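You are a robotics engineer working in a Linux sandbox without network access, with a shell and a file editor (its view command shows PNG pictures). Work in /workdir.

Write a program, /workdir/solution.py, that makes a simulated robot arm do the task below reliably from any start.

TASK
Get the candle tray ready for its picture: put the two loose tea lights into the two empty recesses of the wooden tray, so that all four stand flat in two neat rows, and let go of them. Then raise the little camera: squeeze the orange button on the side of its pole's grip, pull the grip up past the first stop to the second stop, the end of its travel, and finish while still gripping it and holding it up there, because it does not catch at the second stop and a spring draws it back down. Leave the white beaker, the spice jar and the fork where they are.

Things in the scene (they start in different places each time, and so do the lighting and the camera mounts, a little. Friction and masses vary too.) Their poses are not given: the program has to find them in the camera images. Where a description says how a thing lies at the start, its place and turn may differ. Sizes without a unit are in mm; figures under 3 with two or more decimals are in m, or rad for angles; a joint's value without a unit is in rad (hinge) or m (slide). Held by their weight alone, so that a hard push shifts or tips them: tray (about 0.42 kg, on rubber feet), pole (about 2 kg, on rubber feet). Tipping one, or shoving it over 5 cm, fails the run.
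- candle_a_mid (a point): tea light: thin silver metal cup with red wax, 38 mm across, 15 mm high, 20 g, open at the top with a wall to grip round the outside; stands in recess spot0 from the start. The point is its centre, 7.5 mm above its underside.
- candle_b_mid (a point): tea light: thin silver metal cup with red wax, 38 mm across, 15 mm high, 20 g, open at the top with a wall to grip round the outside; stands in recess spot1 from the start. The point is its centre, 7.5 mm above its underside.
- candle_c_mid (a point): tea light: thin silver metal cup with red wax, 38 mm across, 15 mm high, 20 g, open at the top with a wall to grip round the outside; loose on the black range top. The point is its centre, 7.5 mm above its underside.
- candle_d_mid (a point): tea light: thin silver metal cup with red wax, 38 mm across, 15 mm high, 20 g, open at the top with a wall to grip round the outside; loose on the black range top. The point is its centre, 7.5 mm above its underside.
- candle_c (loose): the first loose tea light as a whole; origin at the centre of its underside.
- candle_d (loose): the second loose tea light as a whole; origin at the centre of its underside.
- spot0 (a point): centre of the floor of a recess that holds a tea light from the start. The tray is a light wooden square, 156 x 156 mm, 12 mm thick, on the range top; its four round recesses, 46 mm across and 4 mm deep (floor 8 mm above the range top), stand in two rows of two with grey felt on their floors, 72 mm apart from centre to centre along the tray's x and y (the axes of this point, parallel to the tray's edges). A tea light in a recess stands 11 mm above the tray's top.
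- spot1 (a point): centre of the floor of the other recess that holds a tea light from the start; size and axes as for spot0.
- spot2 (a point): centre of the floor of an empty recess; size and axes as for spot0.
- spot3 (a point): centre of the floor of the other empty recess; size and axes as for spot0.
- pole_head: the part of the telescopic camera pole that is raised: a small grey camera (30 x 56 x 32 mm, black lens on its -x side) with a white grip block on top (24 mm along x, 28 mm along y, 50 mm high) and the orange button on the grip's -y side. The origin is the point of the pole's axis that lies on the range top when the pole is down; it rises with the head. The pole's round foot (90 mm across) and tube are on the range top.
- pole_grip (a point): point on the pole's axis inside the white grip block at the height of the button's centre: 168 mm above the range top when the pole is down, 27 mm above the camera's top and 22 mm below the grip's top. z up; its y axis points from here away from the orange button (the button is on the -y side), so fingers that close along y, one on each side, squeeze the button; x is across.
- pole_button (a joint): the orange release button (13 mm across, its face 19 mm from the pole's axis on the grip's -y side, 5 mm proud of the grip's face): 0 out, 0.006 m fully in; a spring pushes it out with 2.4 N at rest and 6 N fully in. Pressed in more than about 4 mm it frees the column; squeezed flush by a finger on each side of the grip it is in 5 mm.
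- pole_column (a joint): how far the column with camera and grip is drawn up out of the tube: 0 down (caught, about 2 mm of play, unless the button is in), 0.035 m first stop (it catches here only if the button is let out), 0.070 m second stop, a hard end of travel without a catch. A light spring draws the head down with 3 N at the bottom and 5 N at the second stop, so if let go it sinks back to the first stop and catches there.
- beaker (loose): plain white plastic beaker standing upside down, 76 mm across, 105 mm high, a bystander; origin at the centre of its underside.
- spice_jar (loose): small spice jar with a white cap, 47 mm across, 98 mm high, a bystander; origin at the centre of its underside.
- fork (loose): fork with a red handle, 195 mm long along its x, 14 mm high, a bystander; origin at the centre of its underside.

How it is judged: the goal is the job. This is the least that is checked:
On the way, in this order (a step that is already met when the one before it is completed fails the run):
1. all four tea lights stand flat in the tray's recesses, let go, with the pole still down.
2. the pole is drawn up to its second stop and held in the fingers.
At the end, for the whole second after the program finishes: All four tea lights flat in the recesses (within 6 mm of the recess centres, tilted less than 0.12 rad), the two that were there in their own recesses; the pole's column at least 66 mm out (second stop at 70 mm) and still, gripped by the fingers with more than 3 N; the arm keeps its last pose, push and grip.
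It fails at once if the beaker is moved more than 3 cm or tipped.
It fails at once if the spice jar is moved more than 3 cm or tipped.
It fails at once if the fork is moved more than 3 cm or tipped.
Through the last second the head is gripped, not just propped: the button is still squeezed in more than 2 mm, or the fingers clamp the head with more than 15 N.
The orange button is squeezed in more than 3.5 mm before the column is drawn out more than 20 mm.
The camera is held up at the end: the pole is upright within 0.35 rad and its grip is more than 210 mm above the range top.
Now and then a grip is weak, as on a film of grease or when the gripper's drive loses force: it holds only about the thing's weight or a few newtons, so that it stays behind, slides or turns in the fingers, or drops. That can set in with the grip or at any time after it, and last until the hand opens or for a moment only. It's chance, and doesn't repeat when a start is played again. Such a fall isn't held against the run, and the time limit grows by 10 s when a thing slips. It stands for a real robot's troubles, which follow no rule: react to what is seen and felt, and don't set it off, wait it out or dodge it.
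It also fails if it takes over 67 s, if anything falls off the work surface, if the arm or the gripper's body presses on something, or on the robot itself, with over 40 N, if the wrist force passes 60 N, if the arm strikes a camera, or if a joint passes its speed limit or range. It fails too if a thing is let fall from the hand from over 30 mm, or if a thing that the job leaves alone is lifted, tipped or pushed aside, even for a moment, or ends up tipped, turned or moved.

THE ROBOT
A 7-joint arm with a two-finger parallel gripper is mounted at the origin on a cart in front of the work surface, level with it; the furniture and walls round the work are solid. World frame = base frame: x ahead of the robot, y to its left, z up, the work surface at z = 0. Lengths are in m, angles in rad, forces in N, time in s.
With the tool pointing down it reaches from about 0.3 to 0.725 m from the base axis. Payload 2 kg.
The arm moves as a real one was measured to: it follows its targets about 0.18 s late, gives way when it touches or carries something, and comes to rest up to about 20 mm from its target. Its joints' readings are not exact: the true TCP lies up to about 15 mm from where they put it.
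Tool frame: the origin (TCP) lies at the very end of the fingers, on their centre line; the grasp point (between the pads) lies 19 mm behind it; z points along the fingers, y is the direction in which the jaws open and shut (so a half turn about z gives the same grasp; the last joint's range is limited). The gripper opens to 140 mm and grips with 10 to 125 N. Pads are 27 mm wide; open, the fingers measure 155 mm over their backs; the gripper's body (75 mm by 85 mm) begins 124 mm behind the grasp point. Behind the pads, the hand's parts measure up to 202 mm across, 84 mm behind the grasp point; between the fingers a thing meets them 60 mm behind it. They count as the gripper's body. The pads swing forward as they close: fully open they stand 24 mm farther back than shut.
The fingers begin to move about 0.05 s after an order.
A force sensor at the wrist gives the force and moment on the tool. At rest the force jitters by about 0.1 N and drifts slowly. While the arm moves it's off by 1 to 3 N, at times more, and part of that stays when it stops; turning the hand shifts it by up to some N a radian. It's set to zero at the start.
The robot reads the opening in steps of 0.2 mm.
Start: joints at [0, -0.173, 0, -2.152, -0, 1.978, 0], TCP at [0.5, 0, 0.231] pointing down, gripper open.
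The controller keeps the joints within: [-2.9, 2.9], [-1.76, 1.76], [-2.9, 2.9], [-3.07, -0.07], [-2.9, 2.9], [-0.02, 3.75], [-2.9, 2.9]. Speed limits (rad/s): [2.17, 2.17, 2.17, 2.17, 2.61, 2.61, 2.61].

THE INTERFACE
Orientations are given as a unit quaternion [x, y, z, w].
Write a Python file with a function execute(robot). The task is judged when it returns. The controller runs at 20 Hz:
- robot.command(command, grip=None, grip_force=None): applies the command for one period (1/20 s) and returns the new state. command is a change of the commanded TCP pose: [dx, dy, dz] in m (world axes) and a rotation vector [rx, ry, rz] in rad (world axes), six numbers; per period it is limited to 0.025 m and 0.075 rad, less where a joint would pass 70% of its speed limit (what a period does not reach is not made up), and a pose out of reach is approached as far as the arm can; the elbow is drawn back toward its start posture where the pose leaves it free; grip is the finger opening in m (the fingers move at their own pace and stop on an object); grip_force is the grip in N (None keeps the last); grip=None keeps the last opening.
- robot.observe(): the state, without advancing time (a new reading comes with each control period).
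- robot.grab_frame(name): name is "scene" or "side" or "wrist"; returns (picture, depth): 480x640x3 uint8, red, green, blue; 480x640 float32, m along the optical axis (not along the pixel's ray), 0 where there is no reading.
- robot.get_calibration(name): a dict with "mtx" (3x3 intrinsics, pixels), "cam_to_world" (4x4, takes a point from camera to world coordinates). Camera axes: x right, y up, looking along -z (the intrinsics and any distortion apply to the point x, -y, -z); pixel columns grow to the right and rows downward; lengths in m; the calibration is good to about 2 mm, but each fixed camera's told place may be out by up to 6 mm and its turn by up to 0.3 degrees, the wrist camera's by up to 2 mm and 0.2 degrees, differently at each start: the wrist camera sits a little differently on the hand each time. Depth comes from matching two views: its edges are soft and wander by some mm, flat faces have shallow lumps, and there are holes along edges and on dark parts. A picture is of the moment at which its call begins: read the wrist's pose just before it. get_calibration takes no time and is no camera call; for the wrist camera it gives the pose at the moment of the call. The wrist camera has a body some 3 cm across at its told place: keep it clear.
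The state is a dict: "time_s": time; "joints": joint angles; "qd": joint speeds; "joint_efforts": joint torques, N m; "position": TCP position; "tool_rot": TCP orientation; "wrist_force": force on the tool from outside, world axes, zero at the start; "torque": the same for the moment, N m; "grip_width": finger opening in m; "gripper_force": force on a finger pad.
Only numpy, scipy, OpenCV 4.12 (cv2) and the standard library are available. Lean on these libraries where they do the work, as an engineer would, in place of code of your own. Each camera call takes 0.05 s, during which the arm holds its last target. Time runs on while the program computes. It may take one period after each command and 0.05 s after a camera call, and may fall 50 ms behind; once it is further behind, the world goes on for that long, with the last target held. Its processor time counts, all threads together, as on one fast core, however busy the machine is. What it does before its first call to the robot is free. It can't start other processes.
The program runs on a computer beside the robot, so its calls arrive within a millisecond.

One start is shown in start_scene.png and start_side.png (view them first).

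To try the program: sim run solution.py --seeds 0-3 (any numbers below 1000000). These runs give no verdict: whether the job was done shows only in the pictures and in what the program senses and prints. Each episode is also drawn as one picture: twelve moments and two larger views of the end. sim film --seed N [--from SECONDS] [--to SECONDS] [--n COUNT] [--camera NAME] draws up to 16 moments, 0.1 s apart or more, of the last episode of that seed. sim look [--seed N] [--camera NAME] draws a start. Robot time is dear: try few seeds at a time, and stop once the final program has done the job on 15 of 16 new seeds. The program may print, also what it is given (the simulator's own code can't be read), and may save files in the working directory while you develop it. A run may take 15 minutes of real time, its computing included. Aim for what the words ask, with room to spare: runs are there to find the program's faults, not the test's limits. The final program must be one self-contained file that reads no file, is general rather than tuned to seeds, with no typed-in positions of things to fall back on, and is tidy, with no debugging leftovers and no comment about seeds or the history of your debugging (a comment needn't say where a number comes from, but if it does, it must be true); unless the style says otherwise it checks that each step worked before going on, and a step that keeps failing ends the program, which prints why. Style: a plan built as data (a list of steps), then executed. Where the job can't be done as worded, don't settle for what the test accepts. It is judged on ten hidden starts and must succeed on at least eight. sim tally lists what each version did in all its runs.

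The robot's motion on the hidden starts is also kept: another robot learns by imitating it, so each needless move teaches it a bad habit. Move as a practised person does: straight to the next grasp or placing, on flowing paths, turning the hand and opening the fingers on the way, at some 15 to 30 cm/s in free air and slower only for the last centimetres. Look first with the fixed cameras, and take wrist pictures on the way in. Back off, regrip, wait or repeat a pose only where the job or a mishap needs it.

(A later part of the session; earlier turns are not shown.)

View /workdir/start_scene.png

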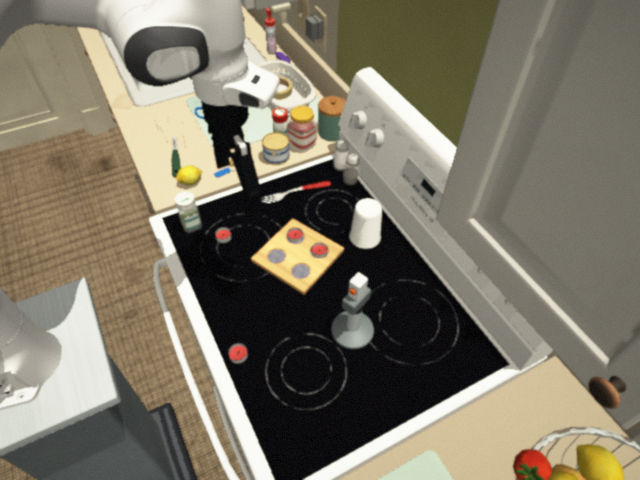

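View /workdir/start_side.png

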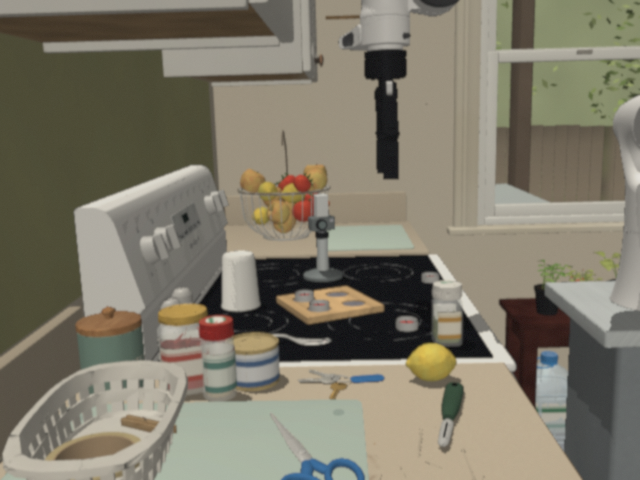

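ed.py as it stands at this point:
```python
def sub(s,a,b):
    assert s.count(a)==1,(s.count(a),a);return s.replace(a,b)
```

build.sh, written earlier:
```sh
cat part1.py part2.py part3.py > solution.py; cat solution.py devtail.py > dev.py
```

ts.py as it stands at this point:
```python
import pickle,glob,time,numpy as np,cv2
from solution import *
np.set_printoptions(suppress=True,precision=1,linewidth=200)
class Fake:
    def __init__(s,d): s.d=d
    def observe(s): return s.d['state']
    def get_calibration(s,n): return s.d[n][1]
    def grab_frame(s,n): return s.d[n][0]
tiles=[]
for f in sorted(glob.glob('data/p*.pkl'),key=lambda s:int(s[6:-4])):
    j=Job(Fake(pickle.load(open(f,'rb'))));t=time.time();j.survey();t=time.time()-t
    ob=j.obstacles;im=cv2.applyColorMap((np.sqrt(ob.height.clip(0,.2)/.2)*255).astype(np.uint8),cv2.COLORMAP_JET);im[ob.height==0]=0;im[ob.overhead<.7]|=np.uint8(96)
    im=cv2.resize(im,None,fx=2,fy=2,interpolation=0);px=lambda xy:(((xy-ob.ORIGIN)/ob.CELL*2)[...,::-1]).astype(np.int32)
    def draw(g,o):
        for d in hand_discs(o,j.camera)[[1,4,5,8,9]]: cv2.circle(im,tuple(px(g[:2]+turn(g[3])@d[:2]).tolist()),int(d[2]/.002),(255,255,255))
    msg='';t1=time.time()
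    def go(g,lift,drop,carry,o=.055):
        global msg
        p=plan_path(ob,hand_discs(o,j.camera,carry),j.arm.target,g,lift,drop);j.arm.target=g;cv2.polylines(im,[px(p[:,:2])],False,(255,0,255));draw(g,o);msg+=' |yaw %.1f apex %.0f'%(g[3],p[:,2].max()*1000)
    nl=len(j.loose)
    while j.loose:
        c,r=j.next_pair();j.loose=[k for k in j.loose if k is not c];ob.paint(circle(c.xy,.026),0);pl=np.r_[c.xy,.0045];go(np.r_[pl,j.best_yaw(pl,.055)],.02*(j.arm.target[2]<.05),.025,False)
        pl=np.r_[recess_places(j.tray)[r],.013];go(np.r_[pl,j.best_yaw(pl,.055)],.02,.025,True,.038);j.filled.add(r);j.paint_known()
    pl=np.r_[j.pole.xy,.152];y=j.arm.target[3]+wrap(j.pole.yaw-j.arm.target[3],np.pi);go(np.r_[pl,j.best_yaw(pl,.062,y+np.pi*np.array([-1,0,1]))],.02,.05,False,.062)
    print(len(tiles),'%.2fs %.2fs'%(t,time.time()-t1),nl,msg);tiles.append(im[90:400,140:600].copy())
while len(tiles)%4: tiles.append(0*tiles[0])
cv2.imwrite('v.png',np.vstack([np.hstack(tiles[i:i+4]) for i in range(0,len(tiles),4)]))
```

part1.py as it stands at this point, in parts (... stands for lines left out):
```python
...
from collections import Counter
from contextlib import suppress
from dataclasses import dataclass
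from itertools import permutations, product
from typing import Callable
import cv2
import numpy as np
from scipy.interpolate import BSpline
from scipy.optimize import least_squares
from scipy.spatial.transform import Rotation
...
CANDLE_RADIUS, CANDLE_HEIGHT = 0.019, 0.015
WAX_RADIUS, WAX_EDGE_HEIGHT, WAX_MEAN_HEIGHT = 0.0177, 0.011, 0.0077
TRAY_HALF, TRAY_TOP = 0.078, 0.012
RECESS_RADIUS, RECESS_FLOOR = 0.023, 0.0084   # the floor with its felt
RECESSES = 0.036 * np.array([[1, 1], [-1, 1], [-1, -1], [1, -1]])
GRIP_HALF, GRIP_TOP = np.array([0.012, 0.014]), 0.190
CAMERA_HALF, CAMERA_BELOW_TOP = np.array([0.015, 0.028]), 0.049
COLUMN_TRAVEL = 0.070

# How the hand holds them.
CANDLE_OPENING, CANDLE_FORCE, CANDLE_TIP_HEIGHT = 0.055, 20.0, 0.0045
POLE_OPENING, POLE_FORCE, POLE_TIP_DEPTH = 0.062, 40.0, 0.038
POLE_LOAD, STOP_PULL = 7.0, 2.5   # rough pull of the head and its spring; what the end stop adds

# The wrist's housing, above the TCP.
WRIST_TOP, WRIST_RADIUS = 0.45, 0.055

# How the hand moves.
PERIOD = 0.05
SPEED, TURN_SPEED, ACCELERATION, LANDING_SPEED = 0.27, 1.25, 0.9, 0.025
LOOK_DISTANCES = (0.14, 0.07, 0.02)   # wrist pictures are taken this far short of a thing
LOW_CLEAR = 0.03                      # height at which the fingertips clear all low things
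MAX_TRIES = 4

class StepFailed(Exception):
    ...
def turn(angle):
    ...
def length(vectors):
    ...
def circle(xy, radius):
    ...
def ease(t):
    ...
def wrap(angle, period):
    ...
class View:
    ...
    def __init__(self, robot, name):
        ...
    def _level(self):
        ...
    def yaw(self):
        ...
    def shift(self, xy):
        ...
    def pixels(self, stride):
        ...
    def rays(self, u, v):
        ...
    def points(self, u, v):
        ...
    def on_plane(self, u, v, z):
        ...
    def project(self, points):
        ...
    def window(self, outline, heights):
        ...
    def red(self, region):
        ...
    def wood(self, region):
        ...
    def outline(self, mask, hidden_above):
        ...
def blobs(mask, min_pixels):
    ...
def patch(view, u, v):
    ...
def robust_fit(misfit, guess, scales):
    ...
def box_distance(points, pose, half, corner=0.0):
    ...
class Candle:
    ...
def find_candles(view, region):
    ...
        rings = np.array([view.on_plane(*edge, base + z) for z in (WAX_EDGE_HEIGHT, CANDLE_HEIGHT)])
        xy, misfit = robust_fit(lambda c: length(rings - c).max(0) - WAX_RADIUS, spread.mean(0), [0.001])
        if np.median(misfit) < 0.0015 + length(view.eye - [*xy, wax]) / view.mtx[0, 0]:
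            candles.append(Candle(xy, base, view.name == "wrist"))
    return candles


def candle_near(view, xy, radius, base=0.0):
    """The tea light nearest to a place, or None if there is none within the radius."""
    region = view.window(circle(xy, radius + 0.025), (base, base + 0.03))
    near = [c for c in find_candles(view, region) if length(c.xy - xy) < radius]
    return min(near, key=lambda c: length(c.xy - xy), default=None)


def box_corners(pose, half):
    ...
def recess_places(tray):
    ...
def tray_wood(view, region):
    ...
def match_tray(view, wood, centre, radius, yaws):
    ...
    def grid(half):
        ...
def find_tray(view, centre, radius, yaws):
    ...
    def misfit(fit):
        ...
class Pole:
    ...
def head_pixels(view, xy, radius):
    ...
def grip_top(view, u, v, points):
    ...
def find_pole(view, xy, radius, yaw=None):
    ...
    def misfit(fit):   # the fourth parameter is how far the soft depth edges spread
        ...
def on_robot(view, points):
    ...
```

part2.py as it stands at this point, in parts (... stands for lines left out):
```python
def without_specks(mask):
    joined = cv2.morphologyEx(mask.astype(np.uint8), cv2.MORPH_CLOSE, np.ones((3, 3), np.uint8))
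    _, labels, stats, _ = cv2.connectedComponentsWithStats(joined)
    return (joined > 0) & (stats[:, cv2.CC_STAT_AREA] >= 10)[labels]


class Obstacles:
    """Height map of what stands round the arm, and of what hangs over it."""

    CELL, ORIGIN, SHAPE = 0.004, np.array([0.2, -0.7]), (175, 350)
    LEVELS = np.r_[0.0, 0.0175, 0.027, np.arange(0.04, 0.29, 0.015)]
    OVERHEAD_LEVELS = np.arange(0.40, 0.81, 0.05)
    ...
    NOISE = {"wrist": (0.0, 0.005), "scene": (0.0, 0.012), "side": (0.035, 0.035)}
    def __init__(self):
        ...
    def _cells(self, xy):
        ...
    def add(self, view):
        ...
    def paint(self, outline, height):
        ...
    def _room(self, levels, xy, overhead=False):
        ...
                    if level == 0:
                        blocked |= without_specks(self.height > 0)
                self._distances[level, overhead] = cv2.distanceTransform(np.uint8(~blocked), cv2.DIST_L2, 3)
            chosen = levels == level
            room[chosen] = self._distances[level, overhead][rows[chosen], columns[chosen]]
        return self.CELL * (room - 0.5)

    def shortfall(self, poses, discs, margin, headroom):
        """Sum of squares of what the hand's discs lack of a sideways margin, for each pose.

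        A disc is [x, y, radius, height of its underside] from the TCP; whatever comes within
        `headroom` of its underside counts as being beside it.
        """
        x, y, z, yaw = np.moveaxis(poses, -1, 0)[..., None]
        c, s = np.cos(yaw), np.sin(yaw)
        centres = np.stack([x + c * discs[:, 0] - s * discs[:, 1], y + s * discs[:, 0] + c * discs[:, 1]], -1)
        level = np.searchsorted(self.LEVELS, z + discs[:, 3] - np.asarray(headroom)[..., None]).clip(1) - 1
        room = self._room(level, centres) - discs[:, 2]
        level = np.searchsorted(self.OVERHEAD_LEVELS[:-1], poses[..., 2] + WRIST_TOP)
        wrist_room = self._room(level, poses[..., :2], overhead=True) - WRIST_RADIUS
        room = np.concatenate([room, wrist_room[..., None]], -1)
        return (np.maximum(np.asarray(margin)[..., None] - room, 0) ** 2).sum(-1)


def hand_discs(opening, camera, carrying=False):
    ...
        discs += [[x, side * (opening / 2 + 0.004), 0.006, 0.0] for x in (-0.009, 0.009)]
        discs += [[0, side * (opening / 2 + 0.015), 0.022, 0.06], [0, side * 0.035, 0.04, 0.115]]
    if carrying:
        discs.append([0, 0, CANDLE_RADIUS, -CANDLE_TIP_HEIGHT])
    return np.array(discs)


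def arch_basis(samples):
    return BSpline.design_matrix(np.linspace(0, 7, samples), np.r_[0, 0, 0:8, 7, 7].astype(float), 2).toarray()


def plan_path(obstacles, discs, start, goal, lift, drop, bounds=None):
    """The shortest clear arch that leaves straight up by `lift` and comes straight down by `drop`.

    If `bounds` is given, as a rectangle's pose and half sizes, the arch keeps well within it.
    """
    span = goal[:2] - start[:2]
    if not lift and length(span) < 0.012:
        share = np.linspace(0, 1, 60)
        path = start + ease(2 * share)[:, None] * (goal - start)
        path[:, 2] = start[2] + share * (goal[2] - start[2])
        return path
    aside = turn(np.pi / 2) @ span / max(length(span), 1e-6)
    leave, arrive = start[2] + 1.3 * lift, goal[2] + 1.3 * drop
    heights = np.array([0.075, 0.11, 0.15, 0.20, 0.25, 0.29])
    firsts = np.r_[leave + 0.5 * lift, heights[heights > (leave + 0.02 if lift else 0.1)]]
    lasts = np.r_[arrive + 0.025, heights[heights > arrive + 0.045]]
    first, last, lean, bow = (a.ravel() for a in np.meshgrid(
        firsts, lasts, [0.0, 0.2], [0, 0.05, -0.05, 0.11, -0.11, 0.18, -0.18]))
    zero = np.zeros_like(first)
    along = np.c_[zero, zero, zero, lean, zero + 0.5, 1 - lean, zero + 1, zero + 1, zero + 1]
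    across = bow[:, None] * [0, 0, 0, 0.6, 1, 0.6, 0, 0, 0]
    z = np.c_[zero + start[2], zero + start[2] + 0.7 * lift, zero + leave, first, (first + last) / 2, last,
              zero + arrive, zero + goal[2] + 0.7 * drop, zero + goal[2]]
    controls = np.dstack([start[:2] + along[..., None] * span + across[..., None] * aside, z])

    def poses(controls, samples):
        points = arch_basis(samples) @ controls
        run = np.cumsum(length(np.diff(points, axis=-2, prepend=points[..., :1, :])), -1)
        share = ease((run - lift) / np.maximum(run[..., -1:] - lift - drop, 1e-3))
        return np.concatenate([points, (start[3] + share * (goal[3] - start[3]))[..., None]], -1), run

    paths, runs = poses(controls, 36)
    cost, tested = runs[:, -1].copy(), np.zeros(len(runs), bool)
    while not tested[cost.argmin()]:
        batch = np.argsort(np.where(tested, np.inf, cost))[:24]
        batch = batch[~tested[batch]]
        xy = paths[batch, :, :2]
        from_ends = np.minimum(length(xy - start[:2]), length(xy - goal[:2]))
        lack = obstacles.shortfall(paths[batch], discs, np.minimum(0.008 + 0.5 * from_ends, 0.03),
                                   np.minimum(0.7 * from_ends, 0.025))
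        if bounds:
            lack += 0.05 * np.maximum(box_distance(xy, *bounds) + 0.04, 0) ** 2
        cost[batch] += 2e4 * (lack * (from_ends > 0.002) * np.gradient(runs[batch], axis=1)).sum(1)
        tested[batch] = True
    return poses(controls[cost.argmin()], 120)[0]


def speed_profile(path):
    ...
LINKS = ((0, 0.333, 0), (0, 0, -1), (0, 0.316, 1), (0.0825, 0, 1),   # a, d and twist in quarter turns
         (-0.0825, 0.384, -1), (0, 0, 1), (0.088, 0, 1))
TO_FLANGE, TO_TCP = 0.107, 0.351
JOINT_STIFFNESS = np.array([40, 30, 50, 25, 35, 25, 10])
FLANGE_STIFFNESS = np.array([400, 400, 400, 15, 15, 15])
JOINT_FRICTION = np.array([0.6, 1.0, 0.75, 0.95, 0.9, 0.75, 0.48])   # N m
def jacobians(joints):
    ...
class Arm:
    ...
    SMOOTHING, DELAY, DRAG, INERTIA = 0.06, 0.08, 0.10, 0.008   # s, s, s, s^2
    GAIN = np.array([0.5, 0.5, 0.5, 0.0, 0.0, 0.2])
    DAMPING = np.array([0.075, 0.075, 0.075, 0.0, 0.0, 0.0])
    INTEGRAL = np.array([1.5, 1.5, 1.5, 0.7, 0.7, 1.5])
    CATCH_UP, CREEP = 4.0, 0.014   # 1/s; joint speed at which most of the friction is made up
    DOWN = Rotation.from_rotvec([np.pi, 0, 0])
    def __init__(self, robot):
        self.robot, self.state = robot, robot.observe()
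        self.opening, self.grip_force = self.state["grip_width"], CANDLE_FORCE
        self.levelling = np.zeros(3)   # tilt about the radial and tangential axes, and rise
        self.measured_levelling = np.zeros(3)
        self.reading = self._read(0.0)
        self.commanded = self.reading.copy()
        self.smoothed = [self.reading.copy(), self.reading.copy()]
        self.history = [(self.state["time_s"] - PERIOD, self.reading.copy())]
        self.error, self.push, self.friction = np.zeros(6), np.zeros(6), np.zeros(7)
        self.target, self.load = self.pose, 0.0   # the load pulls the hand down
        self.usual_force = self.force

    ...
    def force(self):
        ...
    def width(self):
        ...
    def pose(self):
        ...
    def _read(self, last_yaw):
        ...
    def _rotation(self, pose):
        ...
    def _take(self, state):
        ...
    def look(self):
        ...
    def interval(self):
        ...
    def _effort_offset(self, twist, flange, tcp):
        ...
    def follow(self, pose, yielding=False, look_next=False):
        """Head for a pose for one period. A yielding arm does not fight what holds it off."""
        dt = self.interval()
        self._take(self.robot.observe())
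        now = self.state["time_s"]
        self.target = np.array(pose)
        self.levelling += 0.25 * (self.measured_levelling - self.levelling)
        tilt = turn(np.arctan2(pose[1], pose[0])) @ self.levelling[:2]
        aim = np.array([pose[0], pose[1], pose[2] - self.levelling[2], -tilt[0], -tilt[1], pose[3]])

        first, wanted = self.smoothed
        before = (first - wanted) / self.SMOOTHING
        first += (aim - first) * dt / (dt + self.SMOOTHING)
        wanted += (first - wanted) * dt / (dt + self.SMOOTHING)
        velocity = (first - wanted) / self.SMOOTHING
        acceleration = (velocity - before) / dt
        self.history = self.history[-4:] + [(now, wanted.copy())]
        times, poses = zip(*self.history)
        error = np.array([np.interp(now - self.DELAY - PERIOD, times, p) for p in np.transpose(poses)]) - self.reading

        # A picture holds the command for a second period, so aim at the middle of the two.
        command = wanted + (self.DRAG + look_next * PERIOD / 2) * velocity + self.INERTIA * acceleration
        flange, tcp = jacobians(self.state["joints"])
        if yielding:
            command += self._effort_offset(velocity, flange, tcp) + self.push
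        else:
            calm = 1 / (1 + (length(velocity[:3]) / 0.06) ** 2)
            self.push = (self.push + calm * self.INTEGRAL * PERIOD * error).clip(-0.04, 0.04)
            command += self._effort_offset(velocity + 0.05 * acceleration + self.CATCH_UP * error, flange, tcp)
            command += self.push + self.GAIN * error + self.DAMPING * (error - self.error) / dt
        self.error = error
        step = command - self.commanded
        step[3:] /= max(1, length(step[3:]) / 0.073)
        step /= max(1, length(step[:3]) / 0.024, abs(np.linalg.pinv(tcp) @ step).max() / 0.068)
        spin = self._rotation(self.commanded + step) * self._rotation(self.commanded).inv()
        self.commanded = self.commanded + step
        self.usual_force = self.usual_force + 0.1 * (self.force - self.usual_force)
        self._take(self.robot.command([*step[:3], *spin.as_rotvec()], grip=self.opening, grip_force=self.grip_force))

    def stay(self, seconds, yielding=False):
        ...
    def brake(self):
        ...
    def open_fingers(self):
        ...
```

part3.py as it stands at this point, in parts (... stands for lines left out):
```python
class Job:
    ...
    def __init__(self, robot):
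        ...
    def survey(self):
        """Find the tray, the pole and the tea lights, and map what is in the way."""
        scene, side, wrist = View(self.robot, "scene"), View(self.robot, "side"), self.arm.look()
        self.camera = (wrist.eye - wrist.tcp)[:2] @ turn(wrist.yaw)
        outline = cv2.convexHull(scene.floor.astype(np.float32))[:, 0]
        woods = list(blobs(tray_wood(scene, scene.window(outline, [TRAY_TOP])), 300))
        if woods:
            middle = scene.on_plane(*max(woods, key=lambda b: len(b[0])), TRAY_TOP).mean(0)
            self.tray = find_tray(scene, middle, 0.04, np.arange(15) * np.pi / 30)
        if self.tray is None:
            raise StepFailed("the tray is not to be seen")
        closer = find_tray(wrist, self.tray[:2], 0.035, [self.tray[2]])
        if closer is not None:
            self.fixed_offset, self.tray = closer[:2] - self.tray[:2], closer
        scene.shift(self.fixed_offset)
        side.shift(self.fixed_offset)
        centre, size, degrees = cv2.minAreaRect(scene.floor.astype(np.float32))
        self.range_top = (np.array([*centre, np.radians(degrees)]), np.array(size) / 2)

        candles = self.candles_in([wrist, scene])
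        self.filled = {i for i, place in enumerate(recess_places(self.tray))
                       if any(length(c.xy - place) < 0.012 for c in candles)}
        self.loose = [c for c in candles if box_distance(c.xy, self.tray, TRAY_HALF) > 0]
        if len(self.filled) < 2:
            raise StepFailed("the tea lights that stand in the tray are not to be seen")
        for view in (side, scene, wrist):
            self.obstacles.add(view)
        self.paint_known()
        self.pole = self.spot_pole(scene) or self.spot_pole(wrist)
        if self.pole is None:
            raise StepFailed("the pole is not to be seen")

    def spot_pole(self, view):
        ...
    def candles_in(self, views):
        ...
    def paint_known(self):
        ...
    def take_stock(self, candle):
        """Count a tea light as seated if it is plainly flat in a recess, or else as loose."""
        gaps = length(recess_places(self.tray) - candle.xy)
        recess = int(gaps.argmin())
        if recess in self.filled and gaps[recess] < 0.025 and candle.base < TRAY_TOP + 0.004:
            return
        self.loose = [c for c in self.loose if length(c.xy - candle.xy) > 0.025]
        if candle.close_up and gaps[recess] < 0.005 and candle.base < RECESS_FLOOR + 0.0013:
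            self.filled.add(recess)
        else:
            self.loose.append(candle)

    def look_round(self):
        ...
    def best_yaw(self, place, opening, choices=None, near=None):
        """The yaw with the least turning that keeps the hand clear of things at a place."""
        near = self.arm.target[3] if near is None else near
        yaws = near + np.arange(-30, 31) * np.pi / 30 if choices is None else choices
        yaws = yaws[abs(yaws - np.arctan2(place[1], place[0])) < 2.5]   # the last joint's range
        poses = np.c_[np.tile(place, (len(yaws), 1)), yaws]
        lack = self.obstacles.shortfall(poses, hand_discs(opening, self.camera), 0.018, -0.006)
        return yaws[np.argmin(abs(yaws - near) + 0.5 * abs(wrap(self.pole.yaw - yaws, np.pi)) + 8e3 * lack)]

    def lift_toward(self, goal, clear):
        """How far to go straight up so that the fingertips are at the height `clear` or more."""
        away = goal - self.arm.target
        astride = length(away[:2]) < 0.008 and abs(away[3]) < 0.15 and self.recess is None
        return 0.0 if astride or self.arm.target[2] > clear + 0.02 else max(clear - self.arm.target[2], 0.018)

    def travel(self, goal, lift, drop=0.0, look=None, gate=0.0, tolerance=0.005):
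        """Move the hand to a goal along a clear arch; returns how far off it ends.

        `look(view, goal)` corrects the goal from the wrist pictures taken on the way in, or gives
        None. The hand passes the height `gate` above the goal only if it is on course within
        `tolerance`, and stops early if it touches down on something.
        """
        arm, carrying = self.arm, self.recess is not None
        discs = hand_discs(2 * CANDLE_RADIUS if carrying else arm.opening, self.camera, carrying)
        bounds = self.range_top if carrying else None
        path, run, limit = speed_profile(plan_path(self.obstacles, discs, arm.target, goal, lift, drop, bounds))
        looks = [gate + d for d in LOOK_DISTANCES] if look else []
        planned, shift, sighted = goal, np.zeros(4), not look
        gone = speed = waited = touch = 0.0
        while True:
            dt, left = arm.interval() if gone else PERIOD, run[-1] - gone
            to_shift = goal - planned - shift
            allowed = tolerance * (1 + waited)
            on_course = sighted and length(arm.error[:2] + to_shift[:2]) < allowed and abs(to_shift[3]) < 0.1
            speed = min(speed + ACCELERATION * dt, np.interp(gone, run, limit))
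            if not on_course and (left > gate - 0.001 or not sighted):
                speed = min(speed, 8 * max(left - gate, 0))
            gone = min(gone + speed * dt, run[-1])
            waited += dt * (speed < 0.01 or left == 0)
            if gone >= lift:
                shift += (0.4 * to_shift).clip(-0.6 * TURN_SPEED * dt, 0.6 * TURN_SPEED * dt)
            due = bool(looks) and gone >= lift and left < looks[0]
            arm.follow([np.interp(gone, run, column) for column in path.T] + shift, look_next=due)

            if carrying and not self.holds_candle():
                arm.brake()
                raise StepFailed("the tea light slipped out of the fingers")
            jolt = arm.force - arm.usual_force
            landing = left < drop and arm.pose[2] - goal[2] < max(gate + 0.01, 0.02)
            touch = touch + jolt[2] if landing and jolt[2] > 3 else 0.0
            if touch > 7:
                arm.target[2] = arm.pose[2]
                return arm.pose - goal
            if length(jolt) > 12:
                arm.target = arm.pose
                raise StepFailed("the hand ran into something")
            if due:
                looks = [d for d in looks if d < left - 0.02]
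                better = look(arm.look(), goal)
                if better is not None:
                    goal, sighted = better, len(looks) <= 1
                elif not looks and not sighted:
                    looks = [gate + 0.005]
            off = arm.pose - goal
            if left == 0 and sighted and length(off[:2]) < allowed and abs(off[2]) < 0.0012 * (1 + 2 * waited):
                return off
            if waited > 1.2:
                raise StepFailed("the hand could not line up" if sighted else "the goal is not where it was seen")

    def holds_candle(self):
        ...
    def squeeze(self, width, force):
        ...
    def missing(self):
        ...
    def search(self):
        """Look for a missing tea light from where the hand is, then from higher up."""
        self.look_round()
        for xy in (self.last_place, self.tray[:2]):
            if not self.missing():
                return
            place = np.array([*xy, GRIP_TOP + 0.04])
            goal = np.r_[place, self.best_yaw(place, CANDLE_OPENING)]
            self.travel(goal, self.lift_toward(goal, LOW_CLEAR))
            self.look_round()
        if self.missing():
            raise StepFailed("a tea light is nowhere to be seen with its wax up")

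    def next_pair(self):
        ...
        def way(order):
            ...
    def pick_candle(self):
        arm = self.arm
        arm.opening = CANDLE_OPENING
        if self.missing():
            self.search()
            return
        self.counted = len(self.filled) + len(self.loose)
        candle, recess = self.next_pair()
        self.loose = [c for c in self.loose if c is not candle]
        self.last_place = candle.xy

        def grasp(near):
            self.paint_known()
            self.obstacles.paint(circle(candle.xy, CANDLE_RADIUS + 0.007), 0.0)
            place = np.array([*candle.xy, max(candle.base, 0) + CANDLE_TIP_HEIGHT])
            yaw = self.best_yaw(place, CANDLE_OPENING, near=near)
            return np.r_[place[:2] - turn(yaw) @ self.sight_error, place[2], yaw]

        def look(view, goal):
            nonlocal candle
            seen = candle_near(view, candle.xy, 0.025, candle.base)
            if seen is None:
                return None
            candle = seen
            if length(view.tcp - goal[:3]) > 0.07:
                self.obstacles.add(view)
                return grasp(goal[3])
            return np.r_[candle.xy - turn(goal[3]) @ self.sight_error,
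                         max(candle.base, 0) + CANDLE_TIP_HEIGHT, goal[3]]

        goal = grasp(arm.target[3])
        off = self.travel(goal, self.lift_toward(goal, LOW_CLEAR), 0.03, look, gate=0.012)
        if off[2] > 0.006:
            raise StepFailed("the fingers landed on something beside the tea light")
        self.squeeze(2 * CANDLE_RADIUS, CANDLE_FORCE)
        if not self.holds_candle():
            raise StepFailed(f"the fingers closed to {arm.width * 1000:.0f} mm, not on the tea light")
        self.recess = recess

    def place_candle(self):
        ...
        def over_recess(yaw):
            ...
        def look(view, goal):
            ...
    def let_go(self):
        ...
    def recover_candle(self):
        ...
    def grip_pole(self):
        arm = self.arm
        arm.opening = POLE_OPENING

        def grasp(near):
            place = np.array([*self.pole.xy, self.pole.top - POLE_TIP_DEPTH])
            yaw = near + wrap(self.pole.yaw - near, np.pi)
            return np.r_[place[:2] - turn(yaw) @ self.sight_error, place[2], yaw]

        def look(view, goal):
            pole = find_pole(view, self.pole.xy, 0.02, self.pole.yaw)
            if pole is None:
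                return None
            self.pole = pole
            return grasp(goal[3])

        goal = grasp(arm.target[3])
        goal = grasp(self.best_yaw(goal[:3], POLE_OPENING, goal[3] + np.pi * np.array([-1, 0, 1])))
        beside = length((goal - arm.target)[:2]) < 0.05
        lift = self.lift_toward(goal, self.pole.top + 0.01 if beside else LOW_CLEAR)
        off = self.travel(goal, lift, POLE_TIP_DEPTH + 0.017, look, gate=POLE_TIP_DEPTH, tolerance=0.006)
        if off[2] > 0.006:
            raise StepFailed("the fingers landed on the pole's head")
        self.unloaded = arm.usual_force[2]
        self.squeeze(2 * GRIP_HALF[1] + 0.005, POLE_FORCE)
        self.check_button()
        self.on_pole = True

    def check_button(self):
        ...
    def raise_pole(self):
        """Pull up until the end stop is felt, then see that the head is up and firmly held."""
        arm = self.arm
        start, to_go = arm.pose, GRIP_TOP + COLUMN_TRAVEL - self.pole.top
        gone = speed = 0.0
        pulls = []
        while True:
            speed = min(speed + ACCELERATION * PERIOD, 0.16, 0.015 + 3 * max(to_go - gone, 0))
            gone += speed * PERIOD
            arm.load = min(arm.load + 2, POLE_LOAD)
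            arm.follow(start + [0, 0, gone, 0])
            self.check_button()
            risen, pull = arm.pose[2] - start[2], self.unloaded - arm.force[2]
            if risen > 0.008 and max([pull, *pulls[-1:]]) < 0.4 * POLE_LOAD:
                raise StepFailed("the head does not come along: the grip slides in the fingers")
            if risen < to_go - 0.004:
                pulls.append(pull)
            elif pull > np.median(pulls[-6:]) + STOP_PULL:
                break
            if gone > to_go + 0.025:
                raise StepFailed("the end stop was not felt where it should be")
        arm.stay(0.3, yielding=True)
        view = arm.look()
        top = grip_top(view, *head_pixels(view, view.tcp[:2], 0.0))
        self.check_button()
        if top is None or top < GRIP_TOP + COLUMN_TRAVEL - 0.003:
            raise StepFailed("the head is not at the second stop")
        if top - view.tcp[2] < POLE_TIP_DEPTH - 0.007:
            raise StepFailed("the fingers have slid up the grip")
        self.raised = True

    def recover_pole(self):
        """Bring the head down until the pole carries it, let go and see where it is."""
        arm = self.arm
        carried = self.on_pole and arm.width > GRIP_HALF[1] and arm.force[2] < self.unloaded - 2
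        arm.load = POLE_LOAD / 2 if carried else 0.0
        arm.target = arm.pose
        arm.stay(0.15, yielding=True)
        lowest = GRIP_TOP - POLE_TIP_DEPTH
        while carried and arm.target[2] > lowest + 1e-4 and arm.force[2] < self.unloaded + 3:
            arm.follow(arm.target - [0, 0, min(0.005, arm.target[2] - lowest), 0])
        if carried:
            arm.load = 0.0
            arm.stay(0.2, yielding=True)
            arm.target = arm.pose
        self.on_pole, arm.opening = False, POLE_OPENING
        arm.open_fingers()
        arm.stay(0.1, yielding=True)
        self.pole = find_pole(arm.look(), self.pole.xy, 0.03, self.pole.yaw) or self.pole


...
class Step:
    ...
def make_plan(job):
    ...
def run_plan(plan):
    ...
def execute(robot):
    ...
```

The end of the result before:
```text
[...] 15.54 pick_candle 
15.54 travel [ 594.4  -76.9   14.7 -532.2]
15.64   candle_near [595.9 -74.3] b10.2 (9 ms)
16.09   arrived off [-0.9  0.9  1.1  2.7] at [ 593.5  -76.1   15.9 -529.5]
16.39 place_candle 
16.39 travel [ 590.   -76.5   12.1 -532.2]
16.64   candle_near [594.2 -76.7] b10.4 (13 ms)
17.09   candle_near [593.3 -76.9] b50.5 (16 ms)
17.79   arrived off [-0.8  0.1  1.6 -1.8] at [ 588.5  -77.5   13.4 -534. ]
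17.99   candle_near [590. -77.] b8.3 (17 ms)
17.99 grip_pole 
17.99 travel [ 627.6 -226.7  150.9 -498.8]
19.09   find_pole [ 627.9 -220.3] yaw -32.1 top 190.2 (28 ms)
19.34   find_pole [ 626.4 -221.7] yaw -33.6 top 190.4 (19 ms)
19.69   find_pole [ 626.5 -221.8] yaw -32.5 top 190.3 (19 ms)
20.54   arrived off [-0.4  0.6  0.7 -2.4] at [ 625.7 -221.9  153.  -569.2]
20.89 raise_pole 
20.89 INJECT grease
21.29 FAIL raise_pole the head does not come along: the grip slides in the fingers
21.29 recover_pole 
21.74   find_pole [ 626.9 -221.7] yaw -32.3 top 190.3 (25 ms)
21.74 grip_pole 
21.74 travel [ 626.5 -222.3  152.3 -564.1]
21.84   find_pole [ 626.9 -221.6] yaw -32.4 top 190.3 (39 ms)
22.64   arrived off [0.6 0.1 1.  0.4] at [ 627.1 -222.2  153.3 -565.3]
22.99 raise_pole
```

```bash
cd /workdir; python3 - <<'E'
exec(open('ts.py').read().split("tiles=[]")[0])
A=np.full((700,700,3),255,np.uint8);B=A.copy();C=A.copy()
for k in range(0,700,50):
    for I in (A,B,C): cv2.line(I,(k,0),(k,700),(220,220,220));cv2.line(I,(0,k),(700,k),(220,220,220))
for f in sorted(glob.glob('data/p*.pkl'))[:3]:
  r=Fake(pickle.load(open(f,'rb')))
  for n,col in (('scene',(255,0,0)),('side',(0,0,255))):
    v=View(r,n);u,w=v.pixels(1);jump=cv2.morphologyEx(v.depth,cv2.MORPH_GRADIENT,np.ones((3,3),np.uint8));ok=jump[w,u]<.02;P=v.points(u[ok],w[ok]);P=P[np.isfinite(P[:,0])]
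    Q=P-[.5,.012,.23];Q=Q[(length(Q[:,:2])<.17)&(Q[:,2]>.17)&(Q[:,2]<.5)]
    q=Q[Q[:,2]<.33];A[(350-q[:,1]*2000).astype(int),(350+q[:,0]*2000).astype(int)]=col
    B[(699-(Q[:,2]-.16)*2000).astype(int),(350+Q[:,0]*2000).astype(int)]=col
    Q=P[(P[:,2]>.4)&(P[:,2]<.75)&(P[:,0]>.58)&(P[:,0]<.85)&(P[:,1]<-.2)&(P[:,1]>-.54)]
    C[((-.2-Q[:,1])*2000).astype(int),((Q[:,0]-.5)*2000).astype(int)]=col
cv2.imwrite('v.png',np.hstack([A,B,C]))
E
```

View /workdir/v.png

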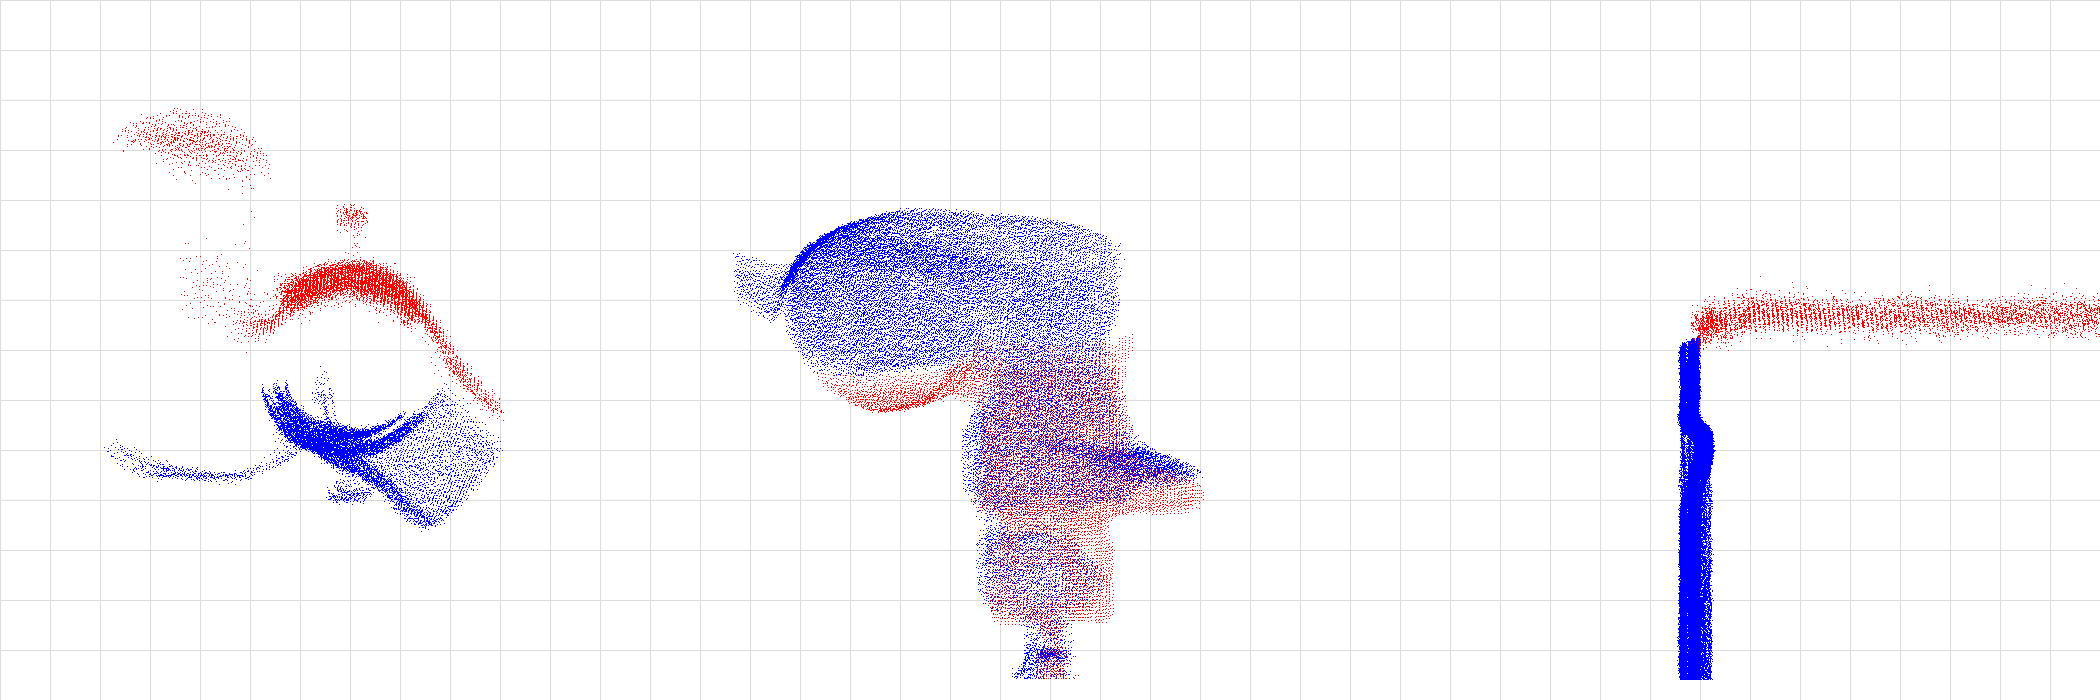

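```bash
cd /workdir; python3 - <<'E'
from ed import sub
s=open('part1.py').read()
s=sub(s,"# The wrist's housing, above the TCP.\nWRIST_TOP, WRIST_RADIUS = 0.45, 0.055\n\n","")
s=sub(s,'''def candle_near(''','''def wax_score(view, xy):
    """From 1 if wax shows in the recess at a place, over 0 if it is hidden, to -1 if it is empty."""
    spots = circle(xy, 0.008)
    u, v = np.rint(view.project(np.c_[spots, np.full(len(spots), RECESS_FLOOR + WAX_EDGE_HEIGHT)])).astype(int).T
    inside = (u >= 0) & (v >= 0) & (u < view.depth.shape[1]) & (v < view.depth.shape[0])
    u, v = u[inside], v[inside]
    red = view.red(view.window(circle(xy, 0.02), (0, 0.03)))[v, u]
    return np.sum((2.0 * red - 1) * (view.points(u, v)[:, 2] < 0.03)) / len(spots)


def candle_near(''')
open('part1.py','w').write(s)

s=open('part2.py').read()
s=sub(s,"np.arange(0.40, 0.81, 0.05)","np.arange(0.40, 0.76, 0.025)")
a=s.index("    def shortfall(");b=s.index("def arch_basis")
s=s[:a]+'''    def shortfall(self, poses, shape, margin, headroom):
        """Sum of squares of what the hand lacks of a sideways margin, for each pose.

        Whatever comes within `headroom` of the underside of a part counts as being beside it.
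        """
        x, y, z, yaw = np.moveaxis(poses, -1, 0)[..., None]
        c, s = np.cos(yaw), np.sin(yaw)
        lack = 0.0
        for discs, overhead in zip(shape, (False, True)):
            ahead, left, radius, up = discs.T
            centres = np.stack([x + c * ahead - s * left, y + s * ahead + c * left], -1)
            if overhead:
                levels = np.searchsorted(self.OVERHEAD_LEVELS[:-1], z + up)
            else:
                levels = np.searchsorted(self.LEVELS, z + up - np.asarray(headroom)[..., None]).clip(1) - 1
            room = self._room(levels, centres, overhead) - radius
            lack += (np.maximum(np.asarray(margin)[..., None] - room, 0) ** 2).sum(-1)
        return lack


def hand_shape(opening, camera, lean=0.0, carrying=False):
    """Level discs [ahead, left, radius, up] from the TCP that cover the hand from below and above.

    The lower set takes in the camera's line of sight, the upper set the wrist and the lug on it.
    """
    lower = [[0, 0, 0.03, 0.075], [*camera, 0.03, 0.195],
             [*(0.35 * camera), 0.012, 0.08], [*(0.7 * camera), 0.02, 0.17]]
    for side in (-1, 1):
        lower += [[x, side * (opening / 2 + 0.004), 0.006, 0.0] for x in (-0.009, 0.009)]
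        lower += [[0, side * (opening / 2 + 0.015), 0.022, 0.06], [0, side * 0.035, 0.04, 0.115]]
    if carrying:
        lower.append([0, 0, CANDLE_RADIUS, -CANDLE_TIP_HEIGHT])
    upper = [[0, 0, 0.047, up] for up in (0.23, 0.32, 0.41)] + [[0.042, -0.042, 0.035, 0.27], [*camera, 0.025, 0.245]]
    shape = np.array(lower), np.array(upper)
    for discs in shape:
        discs[:, [0, 3]] = discs[:, [0, 3]] @ turn(lean).T
    return shape


'''+s[b:]
s=s.replace("plan_path(obstacles, discs,","plan_path(obstacles, shape,").replace("shortfall(paths[batch], discs,","shortfall(paths[batch], shape,")
s=sub(s,"        self.usual_force = self.force\n","        self.lean, self.leant = 0.0, 0.0          # of the hand, backward about its jaws' axis\n        self.usual_force = self.force\n")
s=sub(s,'''        aim = np.array([pose[0], pose[1], pose[2] - self.levelling[2], -tilt[0], -tilt[1], pose[3]])
''','''        self.leant += np.clip(self.lean - self.leant, -0.3 * dt, 0.3 * dt)
        tilt += turn(pose[3]) @ [0, self.leant]
        aim = np.array([pose[0], pose[1], pose[2] - self.levelling[2], -tilt[0], -tilt[1], pose[3]])
''')
open('part2.py','w').write(s)

s=open('part3.py').read()
a=s.index("        candles = self.candles_in([wrist, scene])\n        self.filled");b=s.index("        for view in (side, scene, wrist):")
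s=s[:a]+'''        scores = [wax_score(scene, xy) + wax_score(wrist, xy) for xy in recess_places(self.tray)]
        self.filled = set(np.argsort(scores)[2:].tolist())
        self.loose = [c for c in self.candles_in([wrist, scene]) if box_distance(c.xy, self.tray, TRAY_HALF) > 0]
'''+s[b:]
s=sub(s,"RECESS_FLOOR + 0.0013","RECESS_FLOOR + 0.0008")
s=sub(s,"hand_discs(opening, self.camera)","hand_shape(opening, self.camera)")
s=sub(s,"discs = hand_discs(2 * CANDLE_RADIUS if carrying else arm.opening, self.camera, carrying)","shape = hand_shape(2 * CANDLE_RADIUS if carrying else arm.opening, self.camera, arm.lean, carrying)")
s=sub(s,"self.obstacles, discs, arm.target","self.obstacles, shape, arm.target")
s=sub(s,"for xy in (self.last_place, self.tray[:2]):","for xy in (self.last_place, self.tray[:2] + [0, 0.13], self.tray[:2] - [0, 0.13]):")
s=sub(s,'''        self.recess = recess

''','''        if arm.state["gripper_force"] < 0.4 * CANDLE_FORCE:
            raise StepFailed("the fingers have too little force on the tea light")
        self.recess = recess

''')
s=sub(s,"        beside = length(","        arm.lean = self.best_lean(goal)\n        beside = length(")
s=sub(s,'''    def lift_toward(''','''    def best_lean(self, grasp):
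        """The least lean of the hand that keeps the wrist clear overhead while the pole is raised."""
        raised = grasp + [0, 0, GRIP_TOP + COLUMN_TRAVEL + 0.015 - self.pole.top, 0]

        def cost(lean):
            shape = hand_shape(POLE_OPENING, self.camera, lean)
            return abs(lean) + 3e3 * self.obstacles.shortfall(raised[None], shape, 0.025, 0.0)[0]

        return min(np.arange(-3, 4) * 0.1, key=cost)

    def lift_toward(''')
s=sub(s,'''            if risen < to_go - 0.004:
''','''            if risen < to_go - 0.004:
                if min([pull, *pulls[-1:]]) > 2 * POLE_LOAD:
                    raise StepFailed("the column is caught short of the second stop")
''')
s=sub(s,'''        self.raised = True
''','''        if self.unloaded - arm.force[2] < 0.6 * POLE_LOAD:
            raise StepFailed("the fingers no longer bear the head")
        self.raised = True
''')
a=s.index("        while carried and");b=s.index("        self.on_pole, arm.opening = False")
s=s[:a]+'''        while carried and arm.pose[2] > lowest + 0.003 and arm.target[2] > lowest - 0.02:
            arm.follow(arm.target - [0, 0, 0.004, 0])
            carried = arm.force[2] < self.unloaded + 3
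        arm.target, arm.load = arm.pose, 0.0
'''+s[b:]
open('part3.py','w').write(s)
s=open('ts.py').read()
s=s.replace("hand_discs(o,j.camera)[[1","hand_shape(o,j.camera)[0][[1").replace("hand_discs(o,j.camera,carry)","hand_shape(o,j.camera,0,carry)").replace("nl=len(j.loose)","nl=len(j.loose),sorted(j.filled)")
s=s.replace("    print(len(tiles)","    msg+=' lean %.1f'%j.best_lean(j.arm.target)+' test '+str([round(float(j.best_lean(np.array([x,y,.152,w]))),1) for x,y,w in ((.6,-.32,-.4),(.6,-.32,-1.2),(.65,-.28,-.5),(.57,-.37,-.4),(.62,-.34,-.8))])\n    print(len(tiles)")
open('ts.py','w').write(s)
E
sh build.sh; OMP_NUM_THREADS=1 python3 ts.py
```

```text
0 0.27s 0.08s (2, [2, 3])  |yaw -0.0 apex 230 |yaw -0.0 apex 66 |yaw -0.0 apex 72 |yaw -0.7 apex 74 |yaw -1.1 apex 234 lean 0.0 test [0.2, 0.0, 0.2, 0.1, 0.2]
1 0.23s 0.09s (2, [0, 3])  |yaw 0.3 apex 230 |yaw 0.3 apex 74 |yaw 0.3 apex 103 |yaw 0.3 apex 66 |yaw 1.8 apex 233 lean 0.0 test [0.2, 0.0, 0.1, 0.1, 0.2]
2 0.33s 0.13s (2, [0, 3])  |yaw -0.0 apex 230 |yaw -0.0 apex 66 |yaw -0.0 apex 72 |yaw -0.0 apex 66 |yaw -1.0 apex 234 lean 0.0 test [0.2, 0.1, 0.2, 0.1, 0.2]
3 0.35s 0.11s (2, [2, 3])  |yaw 0.0 apex 230 |yaw 0.0 apex 66 |yaw -1.0 apex 72 |yaw -1.0 apex 74 |yaw -1.1 apex 234 lean 0.0 test [0.2, 0.0, 0.1, 0.1, 0.2]
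4 0.36s 0.07s (2, [2, 3])  |yaw -0.6 apex 230 |yaw -0.6 apex 74 |yaw -0.6 apex 72 |yaw -0.7 apex 74 |yaw -1.0 apex 232 lean 0.0 test [0.2, 0.0, 0.2, 0.1, 0.2]
5 0.23s 0.07s (2, [2, 3])  |yaw 0.0 apex 230 |yaw -0.2 apex 66 |yaw -0.2 apex 72 |yaw -0.2 apex 66 |yaw -1.0 apex 232 lean 0.0 test [0.2, 0.0, 0.1, 0.1, 0.2]
6 0.22s 0.07s (2, [2, 3])  |yaw -0.0 apex 230 |yaw -0.0 apex 66 |yaw -0.0 apex 72 |yaw -0.2 apex 66 |yaw -0.9 apex 232 lean 0.0 test [0.2, 0.1, 0.2, 0.1, 0.2]
7 0.23s 0.10s (2, [0, 3])  |yaw -0.0 apex 230 |yaw -0.0 apex 66 |yaw -0.0 apex 103 |yaw -0.0 apex 110 |yaw -1.1 apex 234 lean 0.0 test [0.2, 0.0, 0.2, 0.1, 0.2]
8 0.32s 0.10s (2, [0, 3])  |yaw -0.5 apex 230 |yaw -0.5 apex 74 |yaw -0.5 apex 72 |yaw -0.5 apex 74 |yaw -0.9 apex 232 lean 0.0 test [0.2, 0.1, 0.2, 0.1, 0.2]
9 0.35s 0.12s (2, [0, 3])  |yaw 0.0 apex 230 |yaw 0.0 apex 74 |yaw 0.0 apex 72 |yaw -0.2 apex 74 |yaw -0.4 apex 236 lean 0.0 test [0.2, 0.0, 0.1, 0.1, 0.2]
10 0.40s 0.11s (2, [2, 3])  |yaw 0.0 apex 230 |yaw 0.0 apex 66 |yaw 0.0 apex 72 |yaw 0.1 apex 66 |yaw -1.3 apex 232 lean 0.0 test [0.2, 0.0, 0.2, 0.1, 0.2]
11 0.35s 0.10s (2, [0, 3])  |yaw 0.0 apex 230 |yaw 0.0 apex 66 |yaw 0.0 apex 72 |yaw 0.0 apex 74 |yaw -1.3 apex 232 lean 0.0 test [0.2, 0.0, 0.1, 0.1, 0.2]
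12 0.34s 0.12s (2, [2, 3])  |yaw -0.0 apex 230 |yaw -0.0 apex 66 |yaw -0.0 apex 72 |yaw 0.1 apex 66 |yaw -1.1 apex 232 lean 0.0 test [0.2, 0.0, 0.1, 0.1, 0.2]
13 0.37s 0.08s (2, [0, 3])  |yaw 0.0 apex 230 |yaw 0.0 apex 66 |yaw 0.0 apex 72 |yaw 0.0 apex 74 |yaw -0.4 apex 232 lean 0.0 test [0.2, 0.0, 0.1, 0.1, 0.2]
```

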